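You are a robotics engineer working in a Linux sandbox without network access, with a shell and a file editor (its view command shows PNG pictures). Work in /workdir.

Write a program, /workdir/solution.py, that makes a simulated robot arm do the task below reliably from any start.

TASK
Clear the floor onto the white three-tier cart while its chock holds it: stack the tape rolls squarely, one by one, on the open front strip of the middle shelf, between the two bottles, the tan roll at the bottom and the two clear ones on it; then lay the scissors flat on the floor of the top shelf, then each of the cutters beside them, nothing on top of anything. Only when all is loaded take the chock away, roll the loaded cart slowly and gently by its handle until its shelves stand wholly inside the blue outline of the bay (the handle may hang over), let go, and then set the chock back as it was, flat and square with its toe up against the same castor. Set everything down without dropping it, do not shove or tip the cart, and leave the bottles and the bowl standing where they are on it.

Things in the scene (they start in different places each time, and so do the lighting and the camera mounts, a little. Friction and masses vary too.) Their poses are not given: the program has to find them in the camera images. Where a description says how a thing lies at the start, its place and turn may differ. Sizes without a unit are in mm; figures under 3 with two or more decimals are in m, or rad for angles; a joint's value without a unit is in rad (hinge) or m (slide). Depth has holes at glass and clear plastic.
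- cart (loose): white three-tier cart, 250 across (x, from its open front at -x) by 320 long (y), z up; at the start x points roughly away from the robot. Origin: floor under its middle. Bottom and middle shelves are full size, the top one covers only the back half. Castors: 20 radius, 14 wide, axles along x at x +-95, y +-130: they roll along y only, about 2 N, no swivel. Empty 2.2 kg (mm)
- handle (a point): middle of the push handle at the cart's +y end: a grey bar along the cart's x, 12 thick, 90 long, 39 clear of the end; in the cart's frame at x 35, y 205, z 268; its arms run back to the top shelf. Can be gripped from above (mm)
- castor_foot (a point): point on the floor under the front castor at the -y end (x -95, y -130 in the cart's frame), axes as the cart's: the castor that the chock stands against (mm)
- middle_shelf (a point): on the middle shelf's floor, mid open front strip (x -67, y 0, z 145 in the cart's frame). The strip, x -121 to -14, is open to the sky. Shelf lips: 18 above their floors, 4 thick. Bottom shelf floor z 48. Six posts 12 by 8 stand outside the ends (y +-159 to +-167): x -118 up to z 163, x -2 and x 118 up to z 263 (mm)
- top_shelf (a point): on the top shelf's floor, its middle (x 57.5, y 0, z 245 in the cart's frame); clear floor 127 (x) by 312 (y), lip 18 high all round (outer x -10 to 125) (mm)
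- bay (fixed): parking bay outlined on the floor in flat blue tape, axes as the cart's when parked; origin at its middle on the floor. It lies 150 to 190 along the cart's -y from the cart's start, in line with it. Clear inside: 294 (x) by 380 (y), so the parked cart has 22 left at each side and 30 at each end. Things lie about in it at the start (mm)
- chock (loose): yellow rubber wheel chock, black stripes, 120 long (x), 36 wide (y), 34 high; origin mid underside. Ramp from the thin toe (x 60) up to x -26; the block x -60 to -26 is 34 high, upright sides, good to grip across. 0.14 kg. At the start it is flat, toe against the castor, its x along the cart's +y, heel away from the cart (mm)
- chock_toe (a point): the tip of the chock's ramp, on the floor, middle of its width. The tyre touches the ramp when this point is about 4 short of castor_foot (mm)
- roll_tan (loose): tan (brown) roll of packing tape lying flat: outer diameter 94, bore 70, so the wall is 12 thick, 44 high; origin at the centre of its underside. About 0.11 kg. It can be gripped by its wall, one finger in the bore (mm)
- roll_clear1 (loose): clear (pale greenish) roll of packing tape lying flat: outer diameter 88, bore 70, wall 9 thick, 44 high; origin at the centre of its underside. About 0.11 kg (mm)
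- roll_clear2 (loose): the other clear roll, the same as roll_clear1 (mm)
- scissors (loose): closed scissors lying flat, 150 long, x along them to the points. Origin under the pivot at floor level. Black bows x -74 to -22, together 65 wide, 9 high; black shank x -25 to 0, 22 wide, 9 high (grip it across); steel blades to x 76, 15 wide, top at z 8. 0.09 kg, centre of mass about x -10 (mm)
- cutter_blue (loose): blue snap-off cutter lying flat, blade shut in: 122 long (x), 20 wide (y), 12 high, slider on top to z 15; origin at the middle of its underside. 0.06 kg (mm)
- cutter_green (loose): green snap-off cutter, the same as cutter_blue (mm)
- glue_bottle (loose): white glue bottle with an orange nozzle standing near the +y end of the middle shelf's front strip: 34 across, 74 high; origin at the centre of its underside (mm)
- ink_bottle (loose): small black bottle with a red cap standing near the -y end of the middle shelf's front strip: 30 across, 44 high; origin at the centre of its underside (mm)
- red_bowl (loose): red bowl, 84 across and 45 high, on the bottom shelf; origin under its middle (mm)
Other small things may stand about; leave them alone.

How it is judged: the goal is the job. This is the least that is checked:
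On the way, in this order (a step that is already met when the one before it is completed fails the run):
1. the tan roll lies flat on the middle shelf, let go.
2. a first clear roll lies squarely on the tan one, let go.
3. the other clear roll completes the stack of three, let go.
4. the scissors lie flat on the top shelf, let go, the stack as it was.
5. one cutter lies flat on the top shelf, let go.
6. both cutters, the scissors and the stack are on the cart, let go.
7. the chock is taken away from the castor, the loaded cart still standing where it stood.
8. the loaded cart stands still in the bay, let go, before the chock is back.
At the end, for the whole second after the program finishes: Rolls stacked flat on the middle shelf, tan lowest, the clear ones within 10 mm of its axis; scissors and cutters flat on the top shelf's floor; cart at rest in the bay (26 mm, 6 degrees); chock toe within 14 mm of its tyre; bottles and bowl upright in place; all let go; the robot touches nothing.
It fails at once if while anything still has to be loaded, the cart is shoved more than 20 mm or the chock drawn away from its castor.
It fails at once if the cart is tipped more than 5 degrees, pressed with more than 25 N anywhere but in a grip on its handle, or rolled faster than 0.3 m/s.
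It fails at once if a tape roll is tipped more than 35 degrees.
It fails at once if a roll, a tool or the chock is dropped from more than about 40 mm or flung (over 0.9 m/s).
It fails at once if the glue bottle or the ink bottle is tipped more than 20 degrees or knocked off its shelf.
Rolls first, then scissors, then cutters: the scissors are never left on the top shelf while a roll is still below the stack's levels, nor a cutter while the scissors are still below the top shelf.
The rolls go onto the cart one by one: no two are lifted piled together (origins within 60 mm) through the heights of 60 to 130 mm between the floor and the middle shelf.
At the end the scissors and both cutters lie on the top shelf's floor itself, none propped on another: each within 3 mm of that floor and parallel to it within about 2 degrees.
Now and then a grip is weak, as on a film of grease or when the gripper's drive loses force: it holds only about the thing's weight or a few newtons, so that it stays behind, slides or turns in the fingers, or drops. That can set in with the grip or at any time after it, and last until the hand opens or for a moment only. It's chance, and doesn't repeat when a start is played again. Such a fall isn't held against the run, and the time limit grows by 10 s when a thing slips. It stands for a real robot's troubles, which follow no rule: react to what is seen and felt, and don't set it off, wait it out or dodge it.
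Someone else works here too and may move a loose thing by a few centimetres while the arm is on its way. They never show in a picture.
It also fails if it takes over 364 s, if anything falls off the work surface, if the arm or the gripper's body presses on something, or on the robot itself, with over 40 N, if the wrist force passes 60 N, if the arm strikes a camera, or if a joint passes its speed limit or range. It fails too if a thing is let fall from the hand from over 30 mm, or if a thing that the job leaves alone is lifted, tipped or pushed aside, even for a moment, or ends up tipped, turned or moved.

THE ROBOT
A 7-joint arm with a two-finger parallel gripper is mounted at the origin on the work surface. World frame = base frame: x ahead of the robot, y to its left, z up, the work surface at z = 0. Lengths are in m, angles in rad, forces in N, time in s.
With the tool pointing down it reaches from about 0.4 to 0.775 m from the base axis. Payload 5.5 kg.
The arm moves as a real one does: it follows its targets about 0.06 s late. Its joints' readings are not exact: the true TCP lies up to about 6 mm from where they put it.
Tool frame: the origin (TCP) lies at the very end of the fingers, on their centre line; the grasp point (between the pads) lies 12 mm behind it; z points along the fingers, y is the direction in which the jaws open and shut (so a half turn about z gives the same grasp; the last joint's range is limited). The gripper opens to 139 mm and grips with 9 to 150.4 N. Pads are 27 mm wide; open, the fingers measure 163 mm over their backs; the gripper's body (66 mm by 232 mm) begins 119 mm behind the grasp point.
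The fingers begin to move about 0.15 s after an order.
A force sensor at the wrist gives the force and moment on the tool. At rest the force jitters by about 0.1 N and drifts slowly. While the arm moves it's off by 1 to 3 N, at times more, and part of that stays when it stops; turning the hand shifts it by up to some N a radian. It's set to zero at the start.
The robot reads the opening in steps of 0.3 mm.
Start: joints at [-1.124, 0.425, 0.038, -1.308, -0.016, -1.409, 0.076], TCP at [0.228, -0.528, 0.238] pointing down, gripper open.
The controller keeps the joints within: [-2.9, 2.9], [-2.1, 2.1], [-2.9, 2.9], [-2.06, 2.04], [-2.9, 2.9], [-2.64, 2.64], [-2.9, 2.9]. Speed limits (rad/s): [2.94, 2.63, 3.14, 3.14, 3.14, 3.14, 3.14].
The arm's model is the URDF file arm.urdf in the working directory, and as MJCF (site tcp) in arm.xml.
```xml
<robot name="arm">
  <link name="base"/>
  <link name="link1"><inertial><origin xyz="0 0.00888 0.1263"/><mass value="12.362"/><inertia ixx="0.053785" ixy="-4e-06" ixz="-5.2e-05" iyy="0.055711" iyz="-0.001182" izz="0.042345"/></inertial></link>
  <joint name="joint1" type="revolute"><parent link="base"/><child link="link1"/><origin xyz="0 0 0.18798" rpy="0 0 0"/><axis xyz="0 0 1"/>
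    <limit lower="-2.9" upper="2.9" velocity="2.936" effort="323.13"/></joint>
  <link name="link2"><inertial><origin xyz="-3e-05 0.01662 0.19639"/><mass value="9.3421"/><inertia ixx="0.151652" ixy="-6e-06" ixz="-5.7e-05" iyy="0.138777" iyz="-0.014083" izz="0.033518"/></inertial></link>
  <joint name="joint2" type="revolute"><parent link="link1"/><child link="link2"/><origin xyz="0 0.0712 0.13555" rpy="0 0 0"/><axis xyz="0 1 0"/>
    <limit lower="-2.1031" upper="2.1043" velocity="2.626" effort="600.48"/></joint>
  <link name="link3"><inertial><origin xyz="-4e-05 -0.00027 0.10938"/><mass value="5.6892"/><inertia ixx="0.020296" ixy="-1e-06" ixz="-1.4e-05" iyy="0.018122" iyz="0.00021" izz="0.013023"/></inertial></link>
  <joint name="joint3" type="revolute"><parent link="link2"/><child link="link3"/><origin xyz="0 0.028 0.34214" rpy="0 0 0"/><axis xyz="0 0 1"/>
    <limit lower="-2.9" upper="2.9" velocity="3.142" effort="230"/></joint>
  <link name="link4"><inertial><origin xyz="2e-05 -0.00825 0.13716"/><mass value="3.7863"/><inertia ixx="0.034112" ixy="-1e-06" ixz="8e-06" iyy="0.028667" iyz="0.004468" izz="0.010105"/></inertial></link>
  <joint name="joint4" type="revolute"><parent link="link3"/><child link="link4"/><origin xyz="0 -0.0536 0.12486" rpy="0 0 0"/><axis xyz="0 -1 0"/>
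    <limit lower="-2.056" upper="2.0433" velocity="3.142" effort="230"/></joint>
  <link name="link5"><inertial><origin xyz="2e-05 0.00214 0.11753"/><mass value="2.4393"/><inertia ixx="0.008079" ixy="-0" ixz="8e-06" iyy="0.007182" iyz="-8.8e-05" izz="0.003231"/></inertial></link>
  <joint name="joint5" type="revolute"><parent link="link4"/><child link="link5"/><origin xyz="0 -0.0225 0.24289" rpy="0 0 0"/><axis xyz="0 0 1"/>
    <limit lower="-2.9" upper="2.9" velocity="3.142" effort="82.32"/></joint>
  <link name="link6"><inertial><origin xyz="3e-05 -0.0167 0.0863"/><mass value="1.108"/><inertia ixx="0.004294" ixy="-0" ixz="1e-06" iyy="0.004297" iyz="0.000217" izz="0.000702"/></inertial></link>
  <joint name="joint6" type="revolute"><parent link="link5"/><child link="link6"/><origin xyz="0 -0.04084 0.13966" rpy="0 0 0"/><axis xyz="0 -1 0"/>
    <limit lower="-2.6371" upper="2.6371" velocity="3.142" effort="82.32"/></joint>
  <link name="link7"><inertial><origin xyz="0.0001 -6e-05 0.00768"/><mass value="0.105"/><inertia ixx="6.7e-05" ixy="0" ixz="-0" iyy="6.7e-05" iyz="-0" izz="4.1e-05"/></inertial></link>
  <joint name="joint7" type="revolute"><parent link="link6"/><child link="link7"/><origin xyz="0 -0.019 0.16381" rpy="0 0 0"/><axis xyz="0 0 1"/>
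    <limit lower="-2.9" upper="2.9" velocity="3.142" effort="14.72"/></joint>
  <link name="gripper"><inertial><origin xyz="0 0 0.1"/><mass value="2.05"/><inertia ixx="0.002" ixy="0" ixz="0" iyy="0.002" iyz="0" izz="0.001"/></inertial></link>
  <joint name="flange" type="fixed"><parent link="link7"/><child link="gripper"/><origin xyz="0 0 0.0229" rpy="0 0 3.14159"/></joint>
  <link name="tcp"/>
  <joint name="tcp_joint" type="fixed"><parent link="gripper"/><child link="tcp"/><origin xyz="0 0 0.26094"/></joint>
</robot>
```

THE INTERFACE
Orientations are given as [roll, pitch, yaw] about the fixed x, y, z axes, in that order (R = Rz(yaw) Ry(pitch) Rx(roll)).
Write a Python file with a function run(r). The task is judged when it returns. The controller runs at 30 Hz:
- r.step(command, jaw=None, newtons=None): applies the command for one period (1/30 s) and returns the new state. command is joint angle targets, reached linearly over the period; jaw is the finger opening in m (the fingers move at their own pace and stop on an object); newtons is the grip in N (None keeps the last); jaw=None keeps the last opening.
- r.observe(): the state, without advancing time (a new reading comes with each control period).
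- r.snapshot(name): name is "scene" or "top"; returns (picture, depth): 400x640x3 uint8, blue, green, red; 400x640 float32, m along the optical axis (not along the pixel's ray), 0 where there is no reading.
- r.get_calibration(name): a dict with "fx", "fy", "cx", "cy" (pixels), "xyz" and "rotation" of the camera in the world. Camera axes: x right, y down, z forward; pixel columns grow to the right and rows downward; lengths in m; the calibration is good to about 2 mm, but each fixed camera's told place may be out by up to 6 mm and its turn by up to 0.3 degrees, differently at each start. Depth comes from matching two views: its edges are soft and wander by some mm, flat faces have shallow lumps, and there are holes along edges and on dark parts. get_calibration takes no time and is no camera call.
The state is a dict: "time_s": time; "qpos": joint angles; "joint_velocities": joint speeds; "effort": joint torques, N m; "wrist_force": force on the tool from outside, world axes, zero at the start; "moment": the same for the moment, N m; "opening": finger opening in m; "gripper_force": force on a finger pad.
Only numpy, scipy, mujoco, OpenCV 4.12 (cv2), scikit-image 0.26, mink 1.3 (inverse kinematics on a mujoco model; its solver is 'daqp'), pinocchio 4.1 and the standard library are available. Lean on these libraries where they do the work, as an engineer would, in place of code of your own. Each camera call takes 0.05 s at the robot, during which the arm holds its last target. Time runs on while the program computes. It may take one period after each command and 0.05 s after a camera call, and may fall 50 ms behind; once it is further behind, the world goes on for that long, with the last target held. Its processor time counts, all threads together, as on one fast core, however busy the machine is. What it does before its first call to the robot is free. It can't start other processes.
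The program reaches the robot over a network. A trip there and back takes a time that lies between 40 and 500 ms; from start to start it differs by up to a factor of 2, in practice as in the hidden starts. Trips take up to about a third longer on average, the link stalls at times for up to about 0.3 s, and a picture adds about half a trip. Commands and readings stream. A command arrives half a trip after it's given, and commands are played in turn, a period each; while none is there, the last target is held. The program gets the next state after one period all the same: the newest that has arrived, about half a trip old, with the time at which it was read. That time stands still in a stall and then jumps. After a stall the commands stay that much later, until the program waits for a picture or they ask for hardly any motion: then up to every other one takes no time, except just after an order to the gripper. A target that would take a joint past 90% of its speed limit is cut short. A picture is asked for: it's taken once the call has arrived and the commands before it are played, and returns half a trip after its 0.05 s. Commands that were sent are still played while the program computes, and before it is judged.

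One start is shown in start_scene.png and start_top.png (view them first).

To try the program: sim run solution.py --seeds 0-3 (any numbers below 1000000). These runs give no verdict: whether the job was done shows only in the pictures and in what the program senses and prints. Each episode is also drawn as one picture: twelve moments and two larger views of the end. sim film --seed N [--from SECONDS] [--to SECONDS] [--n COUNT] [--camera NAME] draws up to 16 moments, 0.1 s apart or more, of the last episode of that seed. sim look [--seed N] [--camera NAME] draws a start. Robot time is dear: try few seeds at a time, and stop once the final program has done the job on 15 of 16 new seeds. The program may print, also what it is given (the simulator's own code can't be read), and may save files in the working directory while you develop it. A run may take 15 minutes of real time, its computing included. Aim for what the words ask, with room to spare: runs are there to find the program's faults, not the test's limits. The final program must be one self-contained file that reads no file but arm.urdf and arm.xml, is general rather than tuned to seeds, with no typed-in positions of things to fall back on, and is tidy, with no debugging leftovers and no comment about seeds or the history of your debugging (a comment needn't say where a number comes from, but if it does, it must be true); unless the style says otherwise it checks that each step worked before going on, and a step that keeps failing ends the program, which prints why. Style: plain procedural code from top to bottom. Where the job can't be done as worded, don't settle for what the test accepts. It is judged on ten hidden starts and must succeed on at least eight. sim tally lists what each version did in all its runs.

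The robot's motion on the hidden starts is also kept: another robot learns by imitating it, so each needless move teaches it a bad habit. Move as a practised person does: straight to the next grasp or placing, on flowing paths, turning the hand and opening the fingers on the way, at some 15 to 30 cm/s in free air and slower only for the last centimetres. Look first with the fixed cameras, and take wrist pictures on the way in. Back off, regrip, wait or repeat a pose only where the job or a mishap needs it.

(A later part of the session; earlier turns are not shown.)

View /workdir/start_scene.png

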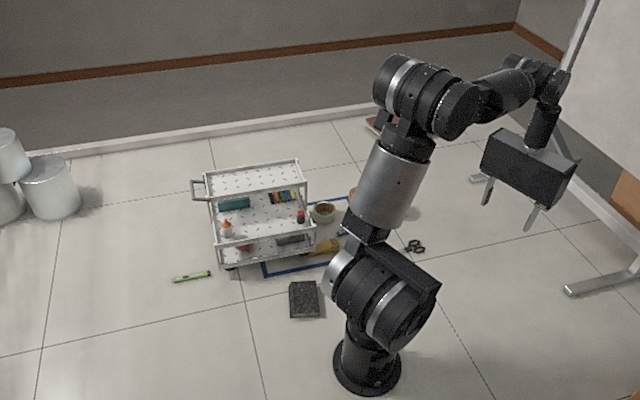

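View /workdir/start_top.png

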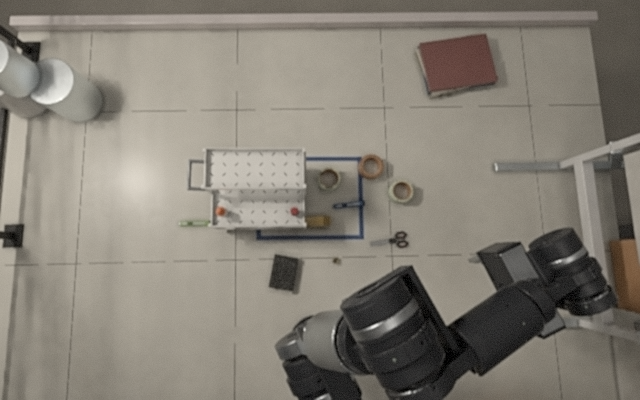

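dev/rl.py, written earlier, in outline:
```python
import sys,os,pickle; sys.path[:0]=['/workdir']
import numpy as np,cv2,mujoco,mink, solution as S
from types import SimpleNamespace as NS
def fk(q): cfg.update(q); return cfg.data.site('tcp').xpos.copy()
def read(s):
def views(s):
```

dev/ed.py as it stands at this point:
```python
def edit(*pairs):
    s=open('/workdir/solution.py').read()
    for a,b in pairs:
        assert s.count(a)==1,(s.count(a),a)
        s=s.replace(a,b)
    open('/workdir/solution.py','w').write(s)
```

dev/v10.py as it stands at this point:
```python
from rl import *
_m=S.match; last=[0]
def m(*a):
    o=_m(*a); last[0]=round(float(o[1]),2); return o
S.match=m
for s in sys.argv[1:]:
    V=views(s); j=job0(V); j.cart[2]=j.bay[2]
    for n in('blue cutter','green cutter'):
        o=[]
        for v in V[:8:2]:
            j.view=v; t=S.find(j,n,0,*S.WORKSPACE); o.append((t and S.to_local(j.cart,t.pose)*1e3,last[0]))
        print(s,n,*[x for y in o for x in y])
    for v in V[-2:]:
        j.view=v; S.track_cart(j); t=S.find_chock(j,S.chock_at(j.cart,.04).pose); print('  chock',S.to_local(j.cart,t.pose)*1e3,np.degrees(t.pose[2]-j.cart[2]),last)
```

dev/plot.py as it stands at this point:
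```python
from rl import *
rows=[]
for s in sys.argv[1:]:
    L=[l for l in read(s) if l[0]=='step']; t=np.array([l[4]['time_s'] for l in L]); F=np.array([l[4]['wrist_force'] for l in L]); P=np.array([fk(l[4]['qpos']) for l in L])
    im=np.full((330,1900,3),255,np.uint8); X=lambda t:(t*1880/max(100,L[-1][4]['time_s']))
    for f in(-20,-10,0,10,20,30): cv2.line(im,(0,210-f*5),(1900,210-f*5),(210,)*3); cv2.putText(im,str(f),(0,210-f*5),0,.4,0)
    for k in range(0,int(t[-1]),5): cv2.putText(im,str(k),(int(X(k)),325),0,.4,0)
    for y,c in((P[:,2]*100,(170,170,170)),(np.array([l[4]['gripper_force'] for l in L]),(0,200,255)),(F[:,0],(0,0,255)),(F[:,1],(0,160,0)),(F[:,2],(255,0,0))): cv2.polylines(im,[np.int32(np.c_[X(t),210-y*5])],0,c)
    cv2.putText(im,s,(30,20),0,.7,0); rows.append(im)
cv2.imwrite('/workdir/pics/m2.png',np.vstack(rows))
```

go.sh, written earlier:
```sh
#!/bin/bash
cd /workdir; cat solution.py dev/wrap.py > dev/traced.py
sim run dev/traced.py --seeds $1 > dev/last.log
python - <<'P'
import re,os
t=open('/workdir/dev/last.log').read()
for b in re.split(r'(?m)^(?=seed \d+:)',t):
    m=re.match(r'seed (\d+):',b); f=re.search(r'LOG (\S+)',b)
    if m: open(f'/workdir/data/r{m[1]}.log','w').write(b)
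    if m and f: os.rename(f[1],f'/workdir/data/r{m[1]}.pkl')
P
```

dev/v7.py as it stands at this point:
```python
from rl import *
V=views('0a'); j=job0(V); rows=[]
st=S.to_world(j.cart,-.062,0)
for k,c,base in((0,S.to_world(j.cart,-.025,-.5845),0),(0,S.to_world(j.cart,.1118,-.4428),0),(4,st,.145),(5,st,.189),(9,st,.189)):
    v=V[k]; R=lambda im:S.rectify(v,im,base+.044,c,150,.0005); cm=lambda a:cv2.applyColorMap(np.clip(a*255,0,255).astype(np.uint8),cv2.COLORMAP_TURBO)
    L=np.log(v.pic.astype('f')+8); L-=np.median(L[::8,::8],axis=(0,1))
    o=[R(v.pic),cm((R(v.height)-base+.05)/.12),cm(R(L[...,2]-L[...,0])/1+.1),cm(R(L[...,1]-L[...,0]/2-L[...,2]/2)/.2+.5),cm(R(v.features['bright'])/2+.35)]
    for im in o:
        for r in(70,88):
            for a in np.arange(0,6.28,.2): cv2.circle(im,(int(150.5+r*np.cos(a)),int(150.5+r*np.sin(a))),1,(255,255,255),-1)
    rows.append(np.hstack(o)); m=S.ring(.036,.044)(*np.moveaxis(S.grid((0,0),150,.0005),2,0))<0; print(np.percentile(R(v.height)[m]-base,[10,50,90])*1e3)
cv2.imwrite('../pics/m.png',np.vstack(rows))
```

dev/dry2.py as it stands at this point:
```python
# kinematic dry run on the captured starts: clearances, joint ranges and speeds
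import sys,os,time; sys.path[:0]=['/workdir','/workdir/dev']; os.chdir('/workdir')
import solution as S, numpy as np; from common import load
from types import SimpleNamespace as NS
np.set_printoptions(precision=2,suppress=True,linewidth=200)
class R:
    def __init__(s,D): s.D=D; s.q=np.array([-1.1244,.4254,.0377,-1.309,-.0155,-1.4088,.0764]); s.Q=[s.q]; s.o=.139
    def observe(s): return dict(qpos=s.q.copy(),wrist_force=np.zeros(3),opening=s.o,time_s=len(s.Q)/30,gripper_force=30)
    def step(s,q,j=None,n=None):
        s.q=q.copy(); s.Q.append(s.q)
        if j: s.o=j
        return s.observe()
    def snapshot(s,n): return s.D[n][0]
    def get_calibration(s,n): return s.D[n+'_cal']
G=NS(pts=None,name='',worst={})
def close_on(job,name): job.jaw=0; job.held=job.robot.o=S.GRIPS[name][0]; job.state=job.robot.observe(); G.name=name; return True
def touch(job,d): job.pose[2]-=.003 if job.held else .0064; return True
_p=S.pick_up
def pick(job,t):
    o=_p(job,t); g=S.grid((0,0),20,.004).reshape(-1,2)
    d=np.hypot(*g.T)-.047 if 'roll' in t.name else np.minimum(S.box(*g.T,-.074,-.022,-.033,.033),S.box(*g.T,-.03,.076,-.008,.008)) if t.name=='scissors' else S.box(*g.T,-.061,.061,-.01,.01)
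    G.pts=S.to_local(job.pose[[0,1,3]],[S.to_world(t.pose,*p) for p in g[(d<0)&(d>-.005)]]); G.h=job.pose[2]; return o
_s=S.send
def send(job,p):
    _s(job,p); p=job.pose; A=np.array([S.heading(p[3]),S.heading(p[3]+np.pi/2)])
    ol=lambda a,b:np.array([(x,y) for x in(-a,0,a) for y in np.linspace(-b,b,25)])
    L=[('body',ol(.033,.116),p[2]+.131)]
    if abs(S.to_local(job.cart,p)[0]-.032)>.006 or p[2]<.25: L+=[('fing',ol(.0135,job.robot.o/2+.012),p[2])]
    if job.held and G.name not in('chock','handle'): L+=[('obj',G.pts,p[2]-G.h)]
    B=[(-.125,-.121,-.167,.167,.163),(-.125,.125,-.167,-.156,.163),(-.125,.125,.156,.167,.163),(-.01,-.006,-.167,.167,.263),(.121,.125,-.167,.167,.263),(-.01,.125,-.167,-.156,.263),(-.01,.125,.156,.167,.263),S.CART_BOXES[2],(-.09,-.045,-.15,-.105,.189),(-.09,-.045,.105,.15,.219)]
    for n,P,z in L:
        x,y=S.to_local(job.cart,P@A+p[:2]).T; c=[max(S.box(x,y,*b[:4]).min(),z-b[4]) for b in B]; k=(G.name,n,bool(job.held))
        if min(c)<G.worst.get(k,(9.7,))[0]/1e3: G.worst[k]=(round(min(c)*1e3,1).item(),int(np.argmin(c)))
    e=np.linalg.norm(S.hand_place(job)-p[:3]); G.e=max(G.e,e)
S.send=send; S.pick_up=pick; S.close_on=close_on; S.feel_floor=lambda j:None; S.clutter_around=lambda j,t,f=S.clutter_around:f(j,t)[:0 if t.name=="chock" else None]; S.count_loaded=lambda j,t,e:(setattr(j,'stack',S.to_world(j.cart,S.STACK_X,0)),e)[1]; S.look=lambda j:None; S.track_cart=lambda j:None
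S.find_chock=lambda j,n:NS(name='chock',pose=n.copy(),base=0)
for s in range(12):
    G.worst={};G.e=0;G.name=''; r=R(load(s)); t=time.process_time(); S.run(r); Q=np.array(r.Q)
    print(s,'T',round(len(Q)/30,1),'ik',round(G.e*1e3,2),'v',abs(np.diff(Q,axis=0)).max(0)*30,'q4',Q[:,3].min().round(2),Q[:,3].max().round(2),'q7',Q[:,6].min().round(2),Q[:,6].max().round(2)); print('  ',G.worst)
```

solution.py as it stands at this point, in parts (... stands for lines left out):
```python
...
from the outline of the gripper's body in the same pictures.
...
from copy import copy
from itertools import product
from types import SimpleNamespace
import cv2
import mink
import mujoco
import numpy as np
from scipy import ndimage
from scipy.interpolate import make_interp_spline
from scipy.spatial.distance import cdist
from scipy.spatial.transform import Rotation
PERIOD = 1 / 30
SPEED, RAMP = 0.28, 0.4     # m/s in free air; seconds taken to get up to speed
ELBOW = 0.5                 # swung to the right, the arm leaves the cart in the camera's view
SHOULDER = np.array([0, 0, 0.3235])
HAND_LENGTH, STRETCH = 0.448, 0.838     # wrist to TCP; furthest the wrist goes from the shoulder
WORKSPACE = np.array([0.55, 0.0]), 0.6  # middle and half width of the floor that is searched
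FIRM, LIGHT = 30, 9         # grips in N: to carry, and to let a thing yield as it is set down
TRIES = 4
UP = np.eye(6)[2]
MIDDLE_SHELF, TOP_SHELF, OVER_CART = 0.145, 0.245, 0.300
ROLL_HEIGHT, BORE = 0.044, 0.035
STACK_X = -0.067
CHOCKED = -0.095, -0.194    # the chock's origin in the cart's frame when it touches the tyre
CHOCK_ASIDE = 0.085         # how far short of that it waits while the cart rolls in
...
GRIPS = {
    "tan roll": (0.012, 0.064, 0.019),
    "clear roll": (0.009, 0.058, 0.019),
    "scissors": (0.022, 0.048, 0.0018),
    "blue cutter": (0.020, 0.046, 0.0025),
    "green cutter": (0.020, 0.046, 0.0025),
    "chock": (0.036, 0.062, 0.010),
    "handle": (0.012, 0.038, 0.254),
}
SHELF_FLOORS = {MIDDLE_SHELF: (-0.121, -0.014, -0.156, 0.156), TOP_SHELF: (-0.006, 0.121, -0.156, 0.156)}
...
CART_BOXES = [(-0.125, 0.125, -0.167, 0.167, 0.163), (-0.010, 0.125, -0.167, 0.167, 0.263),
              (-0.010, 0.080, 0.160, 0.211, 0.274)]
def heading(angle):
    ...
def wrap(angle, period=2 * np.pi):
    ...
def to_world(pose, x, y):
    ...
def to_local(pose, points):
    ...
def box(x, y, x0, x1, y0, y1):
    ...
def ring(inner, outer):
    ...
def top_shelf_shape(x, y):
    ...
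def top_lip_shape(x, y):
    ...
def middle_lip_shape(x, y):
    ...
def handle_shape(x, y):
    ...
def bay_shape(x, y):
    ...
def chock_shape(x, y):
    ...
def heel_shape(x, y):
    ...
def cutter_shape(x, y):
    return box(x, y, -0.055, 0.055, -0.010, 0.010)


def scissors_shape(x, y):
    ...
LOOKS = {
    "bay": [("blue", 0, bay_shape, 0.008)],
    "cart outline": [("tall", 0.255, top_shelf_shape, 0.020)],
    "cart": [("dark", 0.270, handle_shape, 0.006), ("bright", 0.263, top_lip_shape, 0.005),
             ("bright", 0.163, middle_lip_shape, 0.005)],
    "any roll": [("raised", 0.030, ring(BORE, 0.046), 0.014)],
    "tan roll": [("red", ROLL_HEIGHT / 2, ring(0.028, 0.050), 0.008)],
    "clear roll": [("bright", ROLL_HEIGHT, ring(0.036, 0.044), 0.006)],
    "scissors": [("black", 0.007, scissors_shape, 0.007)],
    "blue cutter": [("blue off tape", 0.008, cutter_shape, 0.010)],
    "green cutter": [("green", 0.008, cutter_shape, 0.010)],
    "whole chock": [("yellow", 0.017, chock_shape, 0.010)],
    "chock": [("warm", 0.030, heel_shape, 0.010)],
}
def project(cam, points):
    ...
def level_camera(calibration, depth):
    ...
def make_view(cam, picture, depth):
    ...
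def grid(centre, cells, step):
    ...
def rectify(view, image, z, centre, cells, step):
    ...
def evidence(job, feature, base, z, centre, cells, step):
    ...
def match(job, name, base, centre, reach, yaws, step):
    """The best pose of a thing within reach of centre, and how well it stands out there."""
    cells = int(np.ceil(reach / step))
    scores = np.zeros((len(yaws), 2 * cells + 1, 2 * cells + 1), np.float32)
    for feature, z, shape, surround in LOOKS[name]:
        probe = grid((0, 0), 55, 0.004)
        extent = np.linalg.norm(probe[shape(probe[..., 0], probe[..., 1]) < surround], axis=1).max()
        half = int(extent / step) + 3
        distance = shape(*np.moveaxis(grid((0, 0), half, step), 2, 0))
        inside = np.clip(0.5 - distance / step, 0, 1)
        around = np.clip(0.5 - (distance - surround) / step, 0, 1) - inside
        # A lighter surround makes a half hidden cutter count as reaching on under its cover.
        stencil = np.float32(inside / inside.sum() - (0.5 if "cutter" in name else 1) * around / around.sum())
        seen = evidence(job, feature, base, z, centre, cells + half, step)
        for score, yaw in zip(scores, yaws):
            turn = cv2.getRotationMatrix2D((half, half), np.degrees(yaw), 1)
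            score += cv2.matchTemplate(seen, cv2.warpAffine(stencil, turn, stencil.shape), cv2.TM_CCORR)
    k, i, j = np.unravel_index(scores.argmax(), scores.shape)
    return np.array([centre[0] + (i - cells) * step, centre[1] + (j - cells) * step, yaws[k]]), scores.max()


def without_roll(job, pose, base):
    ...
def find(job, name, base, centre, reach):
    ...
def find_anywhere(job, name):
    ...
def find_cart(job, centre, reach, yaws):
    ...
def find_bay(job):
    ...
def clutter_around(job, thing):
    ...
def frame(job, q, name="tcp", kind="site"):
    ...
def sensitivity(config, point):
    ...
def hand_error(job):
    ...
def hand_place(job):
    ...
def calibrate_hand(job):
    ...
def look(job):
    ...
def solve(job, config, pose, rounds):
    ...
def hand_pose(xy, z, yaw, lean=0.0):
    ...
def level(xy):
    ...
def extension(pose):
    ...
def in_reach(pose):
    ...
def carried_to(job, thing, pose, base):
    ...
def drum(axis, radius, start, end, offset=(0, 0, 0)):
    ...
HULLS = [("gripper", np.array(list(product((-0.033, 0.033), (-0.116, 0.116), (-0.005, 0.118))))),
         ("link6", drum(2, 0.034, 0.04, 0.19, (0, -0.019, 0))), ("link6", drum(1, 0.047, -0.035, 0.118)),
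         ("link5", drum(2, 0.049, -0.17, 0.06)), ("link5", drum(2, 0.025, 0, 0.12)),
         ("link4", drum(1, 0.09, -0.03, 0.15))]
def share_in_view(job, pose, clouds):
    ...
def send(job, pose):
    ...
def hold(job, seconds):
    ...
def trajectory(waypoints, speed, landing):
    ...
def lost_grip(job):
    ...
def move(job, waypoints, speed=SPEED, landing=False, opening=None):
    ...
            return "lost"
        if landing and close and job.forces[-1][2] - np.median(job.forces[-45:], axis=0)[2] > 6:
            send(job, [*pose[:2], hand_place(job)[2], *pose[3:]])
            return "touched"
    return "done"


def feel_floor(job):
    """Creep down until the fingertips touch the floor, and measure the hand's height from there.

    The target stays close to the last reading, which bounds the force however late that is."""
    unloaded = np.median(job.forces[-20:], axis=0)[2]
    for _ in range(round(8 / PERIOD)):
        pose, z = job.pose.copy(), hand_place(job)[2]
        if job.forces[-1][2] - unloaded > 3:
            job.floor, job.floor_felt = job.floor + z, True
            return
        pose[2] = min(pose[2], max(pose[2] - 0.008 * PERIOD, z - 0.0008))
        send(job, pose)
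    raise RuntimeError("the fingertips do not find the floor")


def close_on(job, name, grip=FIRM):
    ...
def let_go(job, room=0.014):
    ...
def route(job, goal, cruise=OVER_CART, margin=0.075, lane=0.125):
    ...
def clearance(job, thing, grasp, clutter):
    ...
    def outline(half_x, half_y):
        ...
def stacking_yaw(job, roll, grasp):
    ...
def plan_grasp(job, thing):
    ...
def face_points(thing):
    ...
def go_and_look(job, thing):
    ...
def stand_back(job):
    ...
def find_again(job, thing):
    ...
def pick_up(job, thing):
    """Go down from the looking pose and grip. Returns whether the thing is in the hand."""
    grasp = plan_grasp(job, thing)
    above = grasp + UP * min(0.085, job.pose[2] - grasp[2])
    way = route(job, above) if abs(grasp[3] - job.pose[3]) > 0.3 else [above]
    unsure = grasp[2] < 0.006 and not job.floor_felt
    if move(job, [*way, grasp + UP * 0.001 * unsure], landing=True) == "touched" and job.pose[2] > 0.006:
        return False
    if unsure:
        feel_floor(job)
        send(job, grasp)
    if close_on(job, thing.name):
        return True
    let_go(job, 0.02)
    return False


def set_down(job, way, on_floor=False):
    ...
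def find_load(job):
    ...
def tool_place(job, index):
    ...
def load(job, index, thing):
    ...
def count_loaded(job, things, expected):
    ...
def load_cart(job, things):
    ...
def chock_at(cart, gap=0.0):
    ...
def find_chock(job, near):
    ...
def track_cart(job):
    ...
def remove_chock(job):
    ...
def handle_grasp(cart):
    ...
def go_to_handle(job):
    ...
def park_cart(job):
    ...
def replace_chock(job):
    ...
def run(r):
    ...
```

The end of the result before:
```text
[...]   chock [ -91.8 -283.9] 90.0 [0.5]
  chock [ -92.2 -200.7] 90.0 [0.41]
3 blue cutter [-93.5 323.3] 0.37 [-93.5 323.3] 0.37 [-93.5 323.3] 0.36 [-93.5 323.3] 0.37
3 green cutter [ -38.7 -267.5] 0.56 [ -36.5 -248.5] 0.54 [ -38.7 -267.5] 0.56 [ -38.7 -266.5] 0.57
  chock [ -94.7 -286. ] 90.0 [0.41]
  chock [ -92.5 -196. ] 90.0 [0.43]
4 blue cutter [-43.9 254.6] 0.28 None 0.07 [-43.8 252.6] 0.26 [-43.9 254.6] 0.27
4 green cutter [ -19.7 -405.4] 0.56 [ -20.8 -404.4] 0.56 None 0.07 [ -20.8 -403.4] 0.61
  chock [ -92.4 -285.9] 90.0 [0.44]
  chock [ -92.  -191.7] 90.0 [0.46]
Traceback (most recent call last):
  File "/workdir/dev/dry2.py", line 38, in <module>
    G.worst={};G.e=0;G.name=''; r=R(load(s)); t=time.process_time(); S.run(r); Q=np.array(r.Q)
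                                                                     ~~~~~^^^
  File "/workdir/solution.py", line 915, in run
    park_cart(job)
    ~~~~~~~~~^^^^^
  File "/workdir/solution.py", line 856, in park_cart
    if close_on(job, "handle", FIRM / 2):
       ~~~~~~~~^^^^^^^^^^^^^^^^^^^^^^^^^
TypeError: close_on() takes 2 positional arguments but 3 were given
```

```bash
cd /workdir/dev; sed -i 's/def close_on(job,name)/def close_on(job,name,g=0)/' dry2.py; python dry2.py | grep -v ^The; python - <<'E'
from rl import *
V=views(4); cv2.imwrite('../pics/m.png',np.hstack([cv2.resize(V[i].pic[140:250,185:335],None,fx=6,fy=6,interpolation=cv2.INTER_CUBIC) for i in (7,8)]))
E
```

View /workdir/pics/m.png

```text
0 T 66.7 ik 0.02 v [1.08 0.55 1.18 0.94 0.48 0.74 1.15] q4 -2.01 -0.66 q7 -1.88 0.84
   {('tan roll', 'obj', True): (6.8, 0), ('blue cutter', 'fing', False): (7.5, 4), ('green cutter', 'fing', False): (7.5, 3)}
1 T 70.1 ik 0.01 v [1.15 0.46 1.18 0.74 0.48 0.71 1.14] q4 -2.0 -0.84 q7 -2.5 1.17
   {('tan roll', 'obj', True): (6.1, 0), ('green cutter', 'fing', False): (7.5, 4), ('blue cutter', 'obj', True): (4.3, 7), ('blue cutter', 'fing', False): (7.5, 3)}
2 T 67.3 ik 0.01 v [1.05 0.46 1.18 0.73 0.47 0.71 1.15] q4 -2.02 -0.85 q7 -2.01 0.94
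   {('tan roll', 'obj', True): (6.7, 0), ('blue cutter', 'fing', False): (7.5, 4), ('green cutter', 'fing', False): (7.5, 3)}
3 T 68.1 ik 0.01 v [1.12 0.47 1.18 0.63 0.48 0.73 1.17] q4 -2.0 -0.96 q7 -2.05 1.1
   {('tan roll', 'obj', True): (6.3, 0), ('green cutter', 'fing', False): (7.5, 4), ('blue cutter', 'fing', False): (7.5, 3)}
4 T 67.7 ik 0.01 v [1.1  0.53 1.18 0.9  0.54 0.72 1.16] q4 -1.99 -0.68 q7 -2.03 0.85
   {('tan roll', 'obj', True): (6.7, 0), ('green cutter', 'fing', False): (7.5, 4), ('blue cutter', 'fing', False): (7.5, 3)}
5 T 66.8 ik 0.0 v [1.04 0.49 1.18 0.68 0.46 0.73 1.19] q4 -1.99 -0.88 q7 -2.2 1.15
   {('tan roll', 'obj', True): (6.5, 0), ('green cutter', 'fing', False): (7.5, 4), ('blue cutter', 'fing', False): (7.5, 3)}
6 T 66.6 ik 0.0 v [0.97 0.5  1.18 0.89 0.39 0.72 1.15] q4 -2.0 -0.64 q7 -2.03 1.0
   {('tan roll', 'obj', True): (6.4, 0), ('clear roll', 'obj', True): (-0.7, 1), ('green cutter', 'fing', False): (7.5, 4), ('blue cutter', 'fing', False): (7.5, 3)}
7 T 69.1 ik 0.0 v [1.16 0.51 1.18 0.86 0.57 0.73 1.17] q4 -2.01 -0.72 q7 -1.96 1.03
   {('tan roll', 'obj', True): (6.5, 0), ('green cutter', 'fing', False): (7.5, 4), ('blue cutter', 'fing', False): (7.5, 3)}
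8 T 67.0 ik 0.01 v [1.12 0.42 1.18 0.64 0.49 0.72 1.16] q4 -2.01 -0.95 q7 -2.0 0.78
   {('tan roll', 'obj', True): (6.2, 0), ('blue cutter', 'fing', False): (7.5, 4), ('green cutter', 'fing', False): (7.5, 3)}
9 T 66.6 ik 0.02 v [0.83 0.51 1.18 0.76 0.39 0.7  1.32] q4 -2.01 -0.75 q7 -2.0 1.45
   {('tan roll', 'obj', True): (8.1, 0), ('green cutter', 'fing', False): (7.5, 4), ('blue cutter', 'fing', False): (7.5, 3)}
10 T 67.5 ik 0.01 v [1.05 0.45 1.18 0.7  0.51 0.71 1.15] q4 -2.01 -0.88 q7 -2.21 0.81
   {('tan roll', 'obj', True): (6.6, 0), ('green cutter', 'fing', False): (7.5, 4), ('blue cutter', 'fing', False): (7.5, 3)}
11 T 67.0 ik 0.0 v [1.07 0.44 1.18 0.64 0.49 0.72 1.19] q4 -2.01 -0.95 q7 -1.97 1.47
   {('tan roll', 'obj', True): (7.9, 0), ('blue cutter', 'fing', False): (7.5, 4), ('green cutter', 'fing', False): (7.5, 3)}
```

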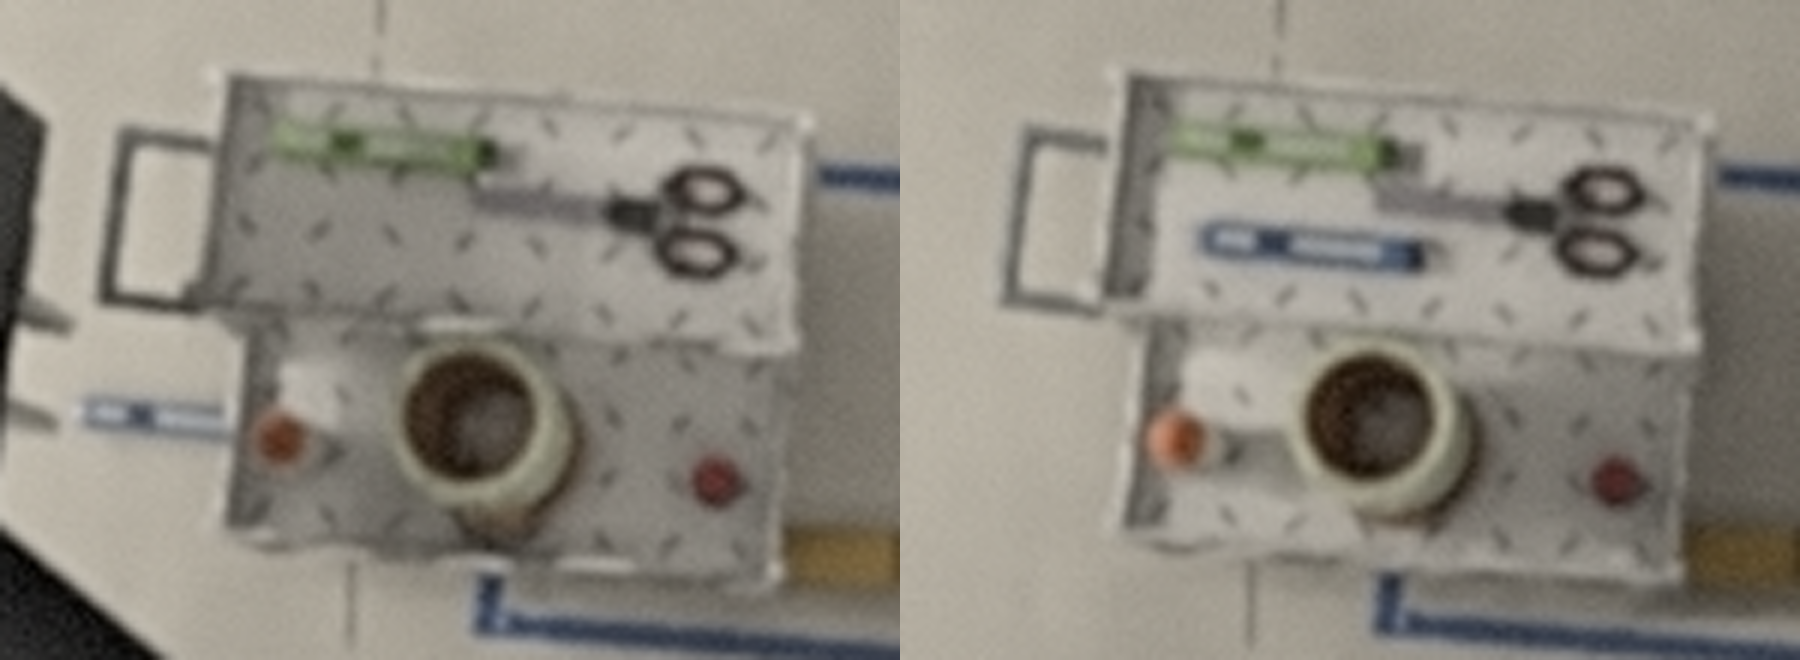

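```bash
cd /workdir/dev; python - <<'E'
from ed import edit
edit(("-0.055, 0.055, -0.010","-0.062, 0.062, -0.010"),('(0.5 if "cutter"','(0.35 if "cutter"'))
E
python v10.py 4 | head -2
cat > sum.py <<'E'
import sys,re
for s in sys.argv[1:]:
    L=open(f'/workdir/data/r{s}.log').read().split('\n'); print(L[0],L[1].split('limit):')[-1]); last={}; pk=[]; op=[]
    for l in L[3:]:
        w=l.split()
        m=re.search(r'find (\w+ ?[a-z]*) (0\.\d+) \[(.*)\] (\S+)',l)
        if m: last[m[1][:3]+m[2][2:]]='(%s)'%','.join(str(round(float(x))) for x in m[3].split())+(m[4] if 'roll' not in m[1] else '')
        elif 'find chock' in l: last['chock']=l.split('chock 0')[1]
        elif 'find_cart' in l: last['cart']=l.split(']',1)[1]
        elif 'feel_floor' in l: last['floor']=w[-1]
        elif 'calibrate' in l: last['cal']=l[l.index('['):]
        elif 'let_go' in l: pk.append(w[3])
        elif 'close_on' in l and 'True' in l: op.append(w[w.index('True')+1])
        elif w and w[0] not in('LOG','seed') and not re.search('find |go_and_look|^\d+ run',l): print('   !',l.strip())
    print('    ',' '.join(k+'='+v for k,v in last.items())); print('     peaks',*pk,' widths',*op)
E
time ./go.sh 5-10; python sum.py 5 6 7 8 9 10 2>/dev/null; python plot.py 5 6 7 8 9 10
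```

View /workdir/pics/m2.png

```text
4 blue cutter [-44.3 245.5] 0.24 None 0.05 [-44.2 244.5] 0.22 [-44.3 245.5] 0.24
4 green cutter [ -22.1 -399.5] 0.59 [ -22.1 -399.5] 0.58 None 0.04 [ -22.1 -399.5] 0.64
seed 5: ran (90.65 s, 1.47 s of it while the program computed)  {'wrist_N': 24.28, 'joint_speed': 0.39}
   ! 6.3 move lost [  577.7  -177.5   135.4 -1081.3     0.    495.8]
   ! The tan roll is not in its place.
   ! The cart is loaded, parked and chocked.
     cal=[-0.9  0.5  1.5] cart= [-0.3  2. ] tan145=(-61,2) cle189=(-58,3) cle233=(-59,3) floor=-1.5 sci245=(60,-57)89 gre245=(84,61)91 blu245=(32,62)91 chock= [ -92.  -194.9] 90
     peaks 0.7 -0.0 0.1 0.5 1.0 1.5 0.4 14.7 -0.0  widths 12.7 12.7 9.3 10.3 21.6 19.9 19.9 36.4 11.7 36.4
seed 6: ran (84.35 s, 1.46 s of it while the program computed)  {'wrist_N': 22.78, 'joint_speed': 0.39}
   ! The cart is loaded, parked and chocked.
     cal=[-0.   3.1  1.5] cart= [0.5 6. ] tan145=(-66,2) cle189=(-67,5) cle233=(-66,4) floor=-1.5 sci245=(58,-56)91 gre245=(84,66)91 blu245=(30,62)91 chock= [ -93.9 -200. ] 90
     peaks 1.6 0.7 0.5 1.1 1.0 1.7 0.1 7.6 0.2  widths 12.3 10.3 9.9 21.6 19.9 19.9 41.2 11.7 36.0
seed 7: ran (83.25 s, 1.56 s of it while the program computed)  {'wrist_N': 23.13, 'joint_speed': 0.4}
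   ! 55.4 move touched [ 559.9  283.7  252.  1531.8    0.   500. ]
   ! The cart is loaded, parked and chocked.
     cal=[-3.  -1.1  1.5] cart= [0.4 6. ] tan145=(-64,0) cle189=(-64,1) cle233=(-63,4) floor=-1.5 sci245=(60,-58)89 gre245=(84,64)91 blu245=(32,61)91 chock= [ -92.  -193.9] 90
     peaks 0.8 0.5 0.1 1.1 0.6 20.0 0.1 8.6 0.1  widths 13.4 10.3 9.9 21.6 19.9 19.9 36.4 11.7 36.4
seed 8: ran (80.73 s, 1.55 s of it while the program computed)  {'wrist_N': 24.03, 'joint_speed': 0.39}; upsets: ['roll_tan was moved 16 mm at 1.9 s']
   ! 53.4 move touched [ 543.5  253.3  251.6 1616.8    0.   500. ]
   ! The cart is loaded, parked and chocked.
     cal=[ 1.6 -3.1  1.4] cart= [ 0.3 -0. ] tan145=(-64,1) cle189=(-63,3) cle233=(-64,4) floor=-1.4 sci245=(62,-58)87 blu245=(86,62)89 gre245=(32,61)89 chock= [ -92.  -195.1] 90
     peaks 0.6 0.6 0.5 0.6 1.1 18.8 0.2 7.5 0.1  widths 13.4 10.3 8.9 21.6 19.9 19.9 36.4 11.7 36.4
seed 9: ran (83.68 s, 1.48 s of it while the program computed)  {'wrist_N': 21.01, 'joint_speed': 0.4}; upsets: ['roll_tan was moved 22 mm at 3.1 s']
   ! The cart is loaded, parked and chocked.
     cal=[6.1 3.4 1.5] cart= [1.4 1. ] tan145=(-64,3) cle189=(-63,4) cle233=(-62,5) floor=-1.5 sci245=(60,-61)88 gre245=(85,57)89 blu245=(31,60)91 chock= [ -93.1 -196.1] 90
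     peaks 0.5 0.6 0.0 0.1 0.5 0.2 0.1 6.4 -0.0  widths 12.0 8.9 10.3 21.6 19.9 19.9 36.0 11.7 36.0
seed 10: ran (82.32 s, 1.46 s of it while the program computed)  {'wrist_N': 19.76, 'joint_speed': 0.39}
   ! The cart is loaded, parked and chocked.
     cal=[ 2.4 -4.8  1.5] cart= [0.5 3. ] tan145=(-63,0) cle189=(-61,0) cle233=(-62,1) floor=-1.5 sci245=(60,-58)88 gre245=(85,63)90 blu245=(31,57)90 chock= [ -91.9 -194.8] 90
     peaks 0.5 0.2 0.3 1.1 2.1 0.9 0.3 6.2 0.4  widths 13.0 9.9 10.3 21.6 19.9 19.9 36.4 11.7 36.7

real	3m17.029s
user	0m0.055s
sys	0m0.012s
```

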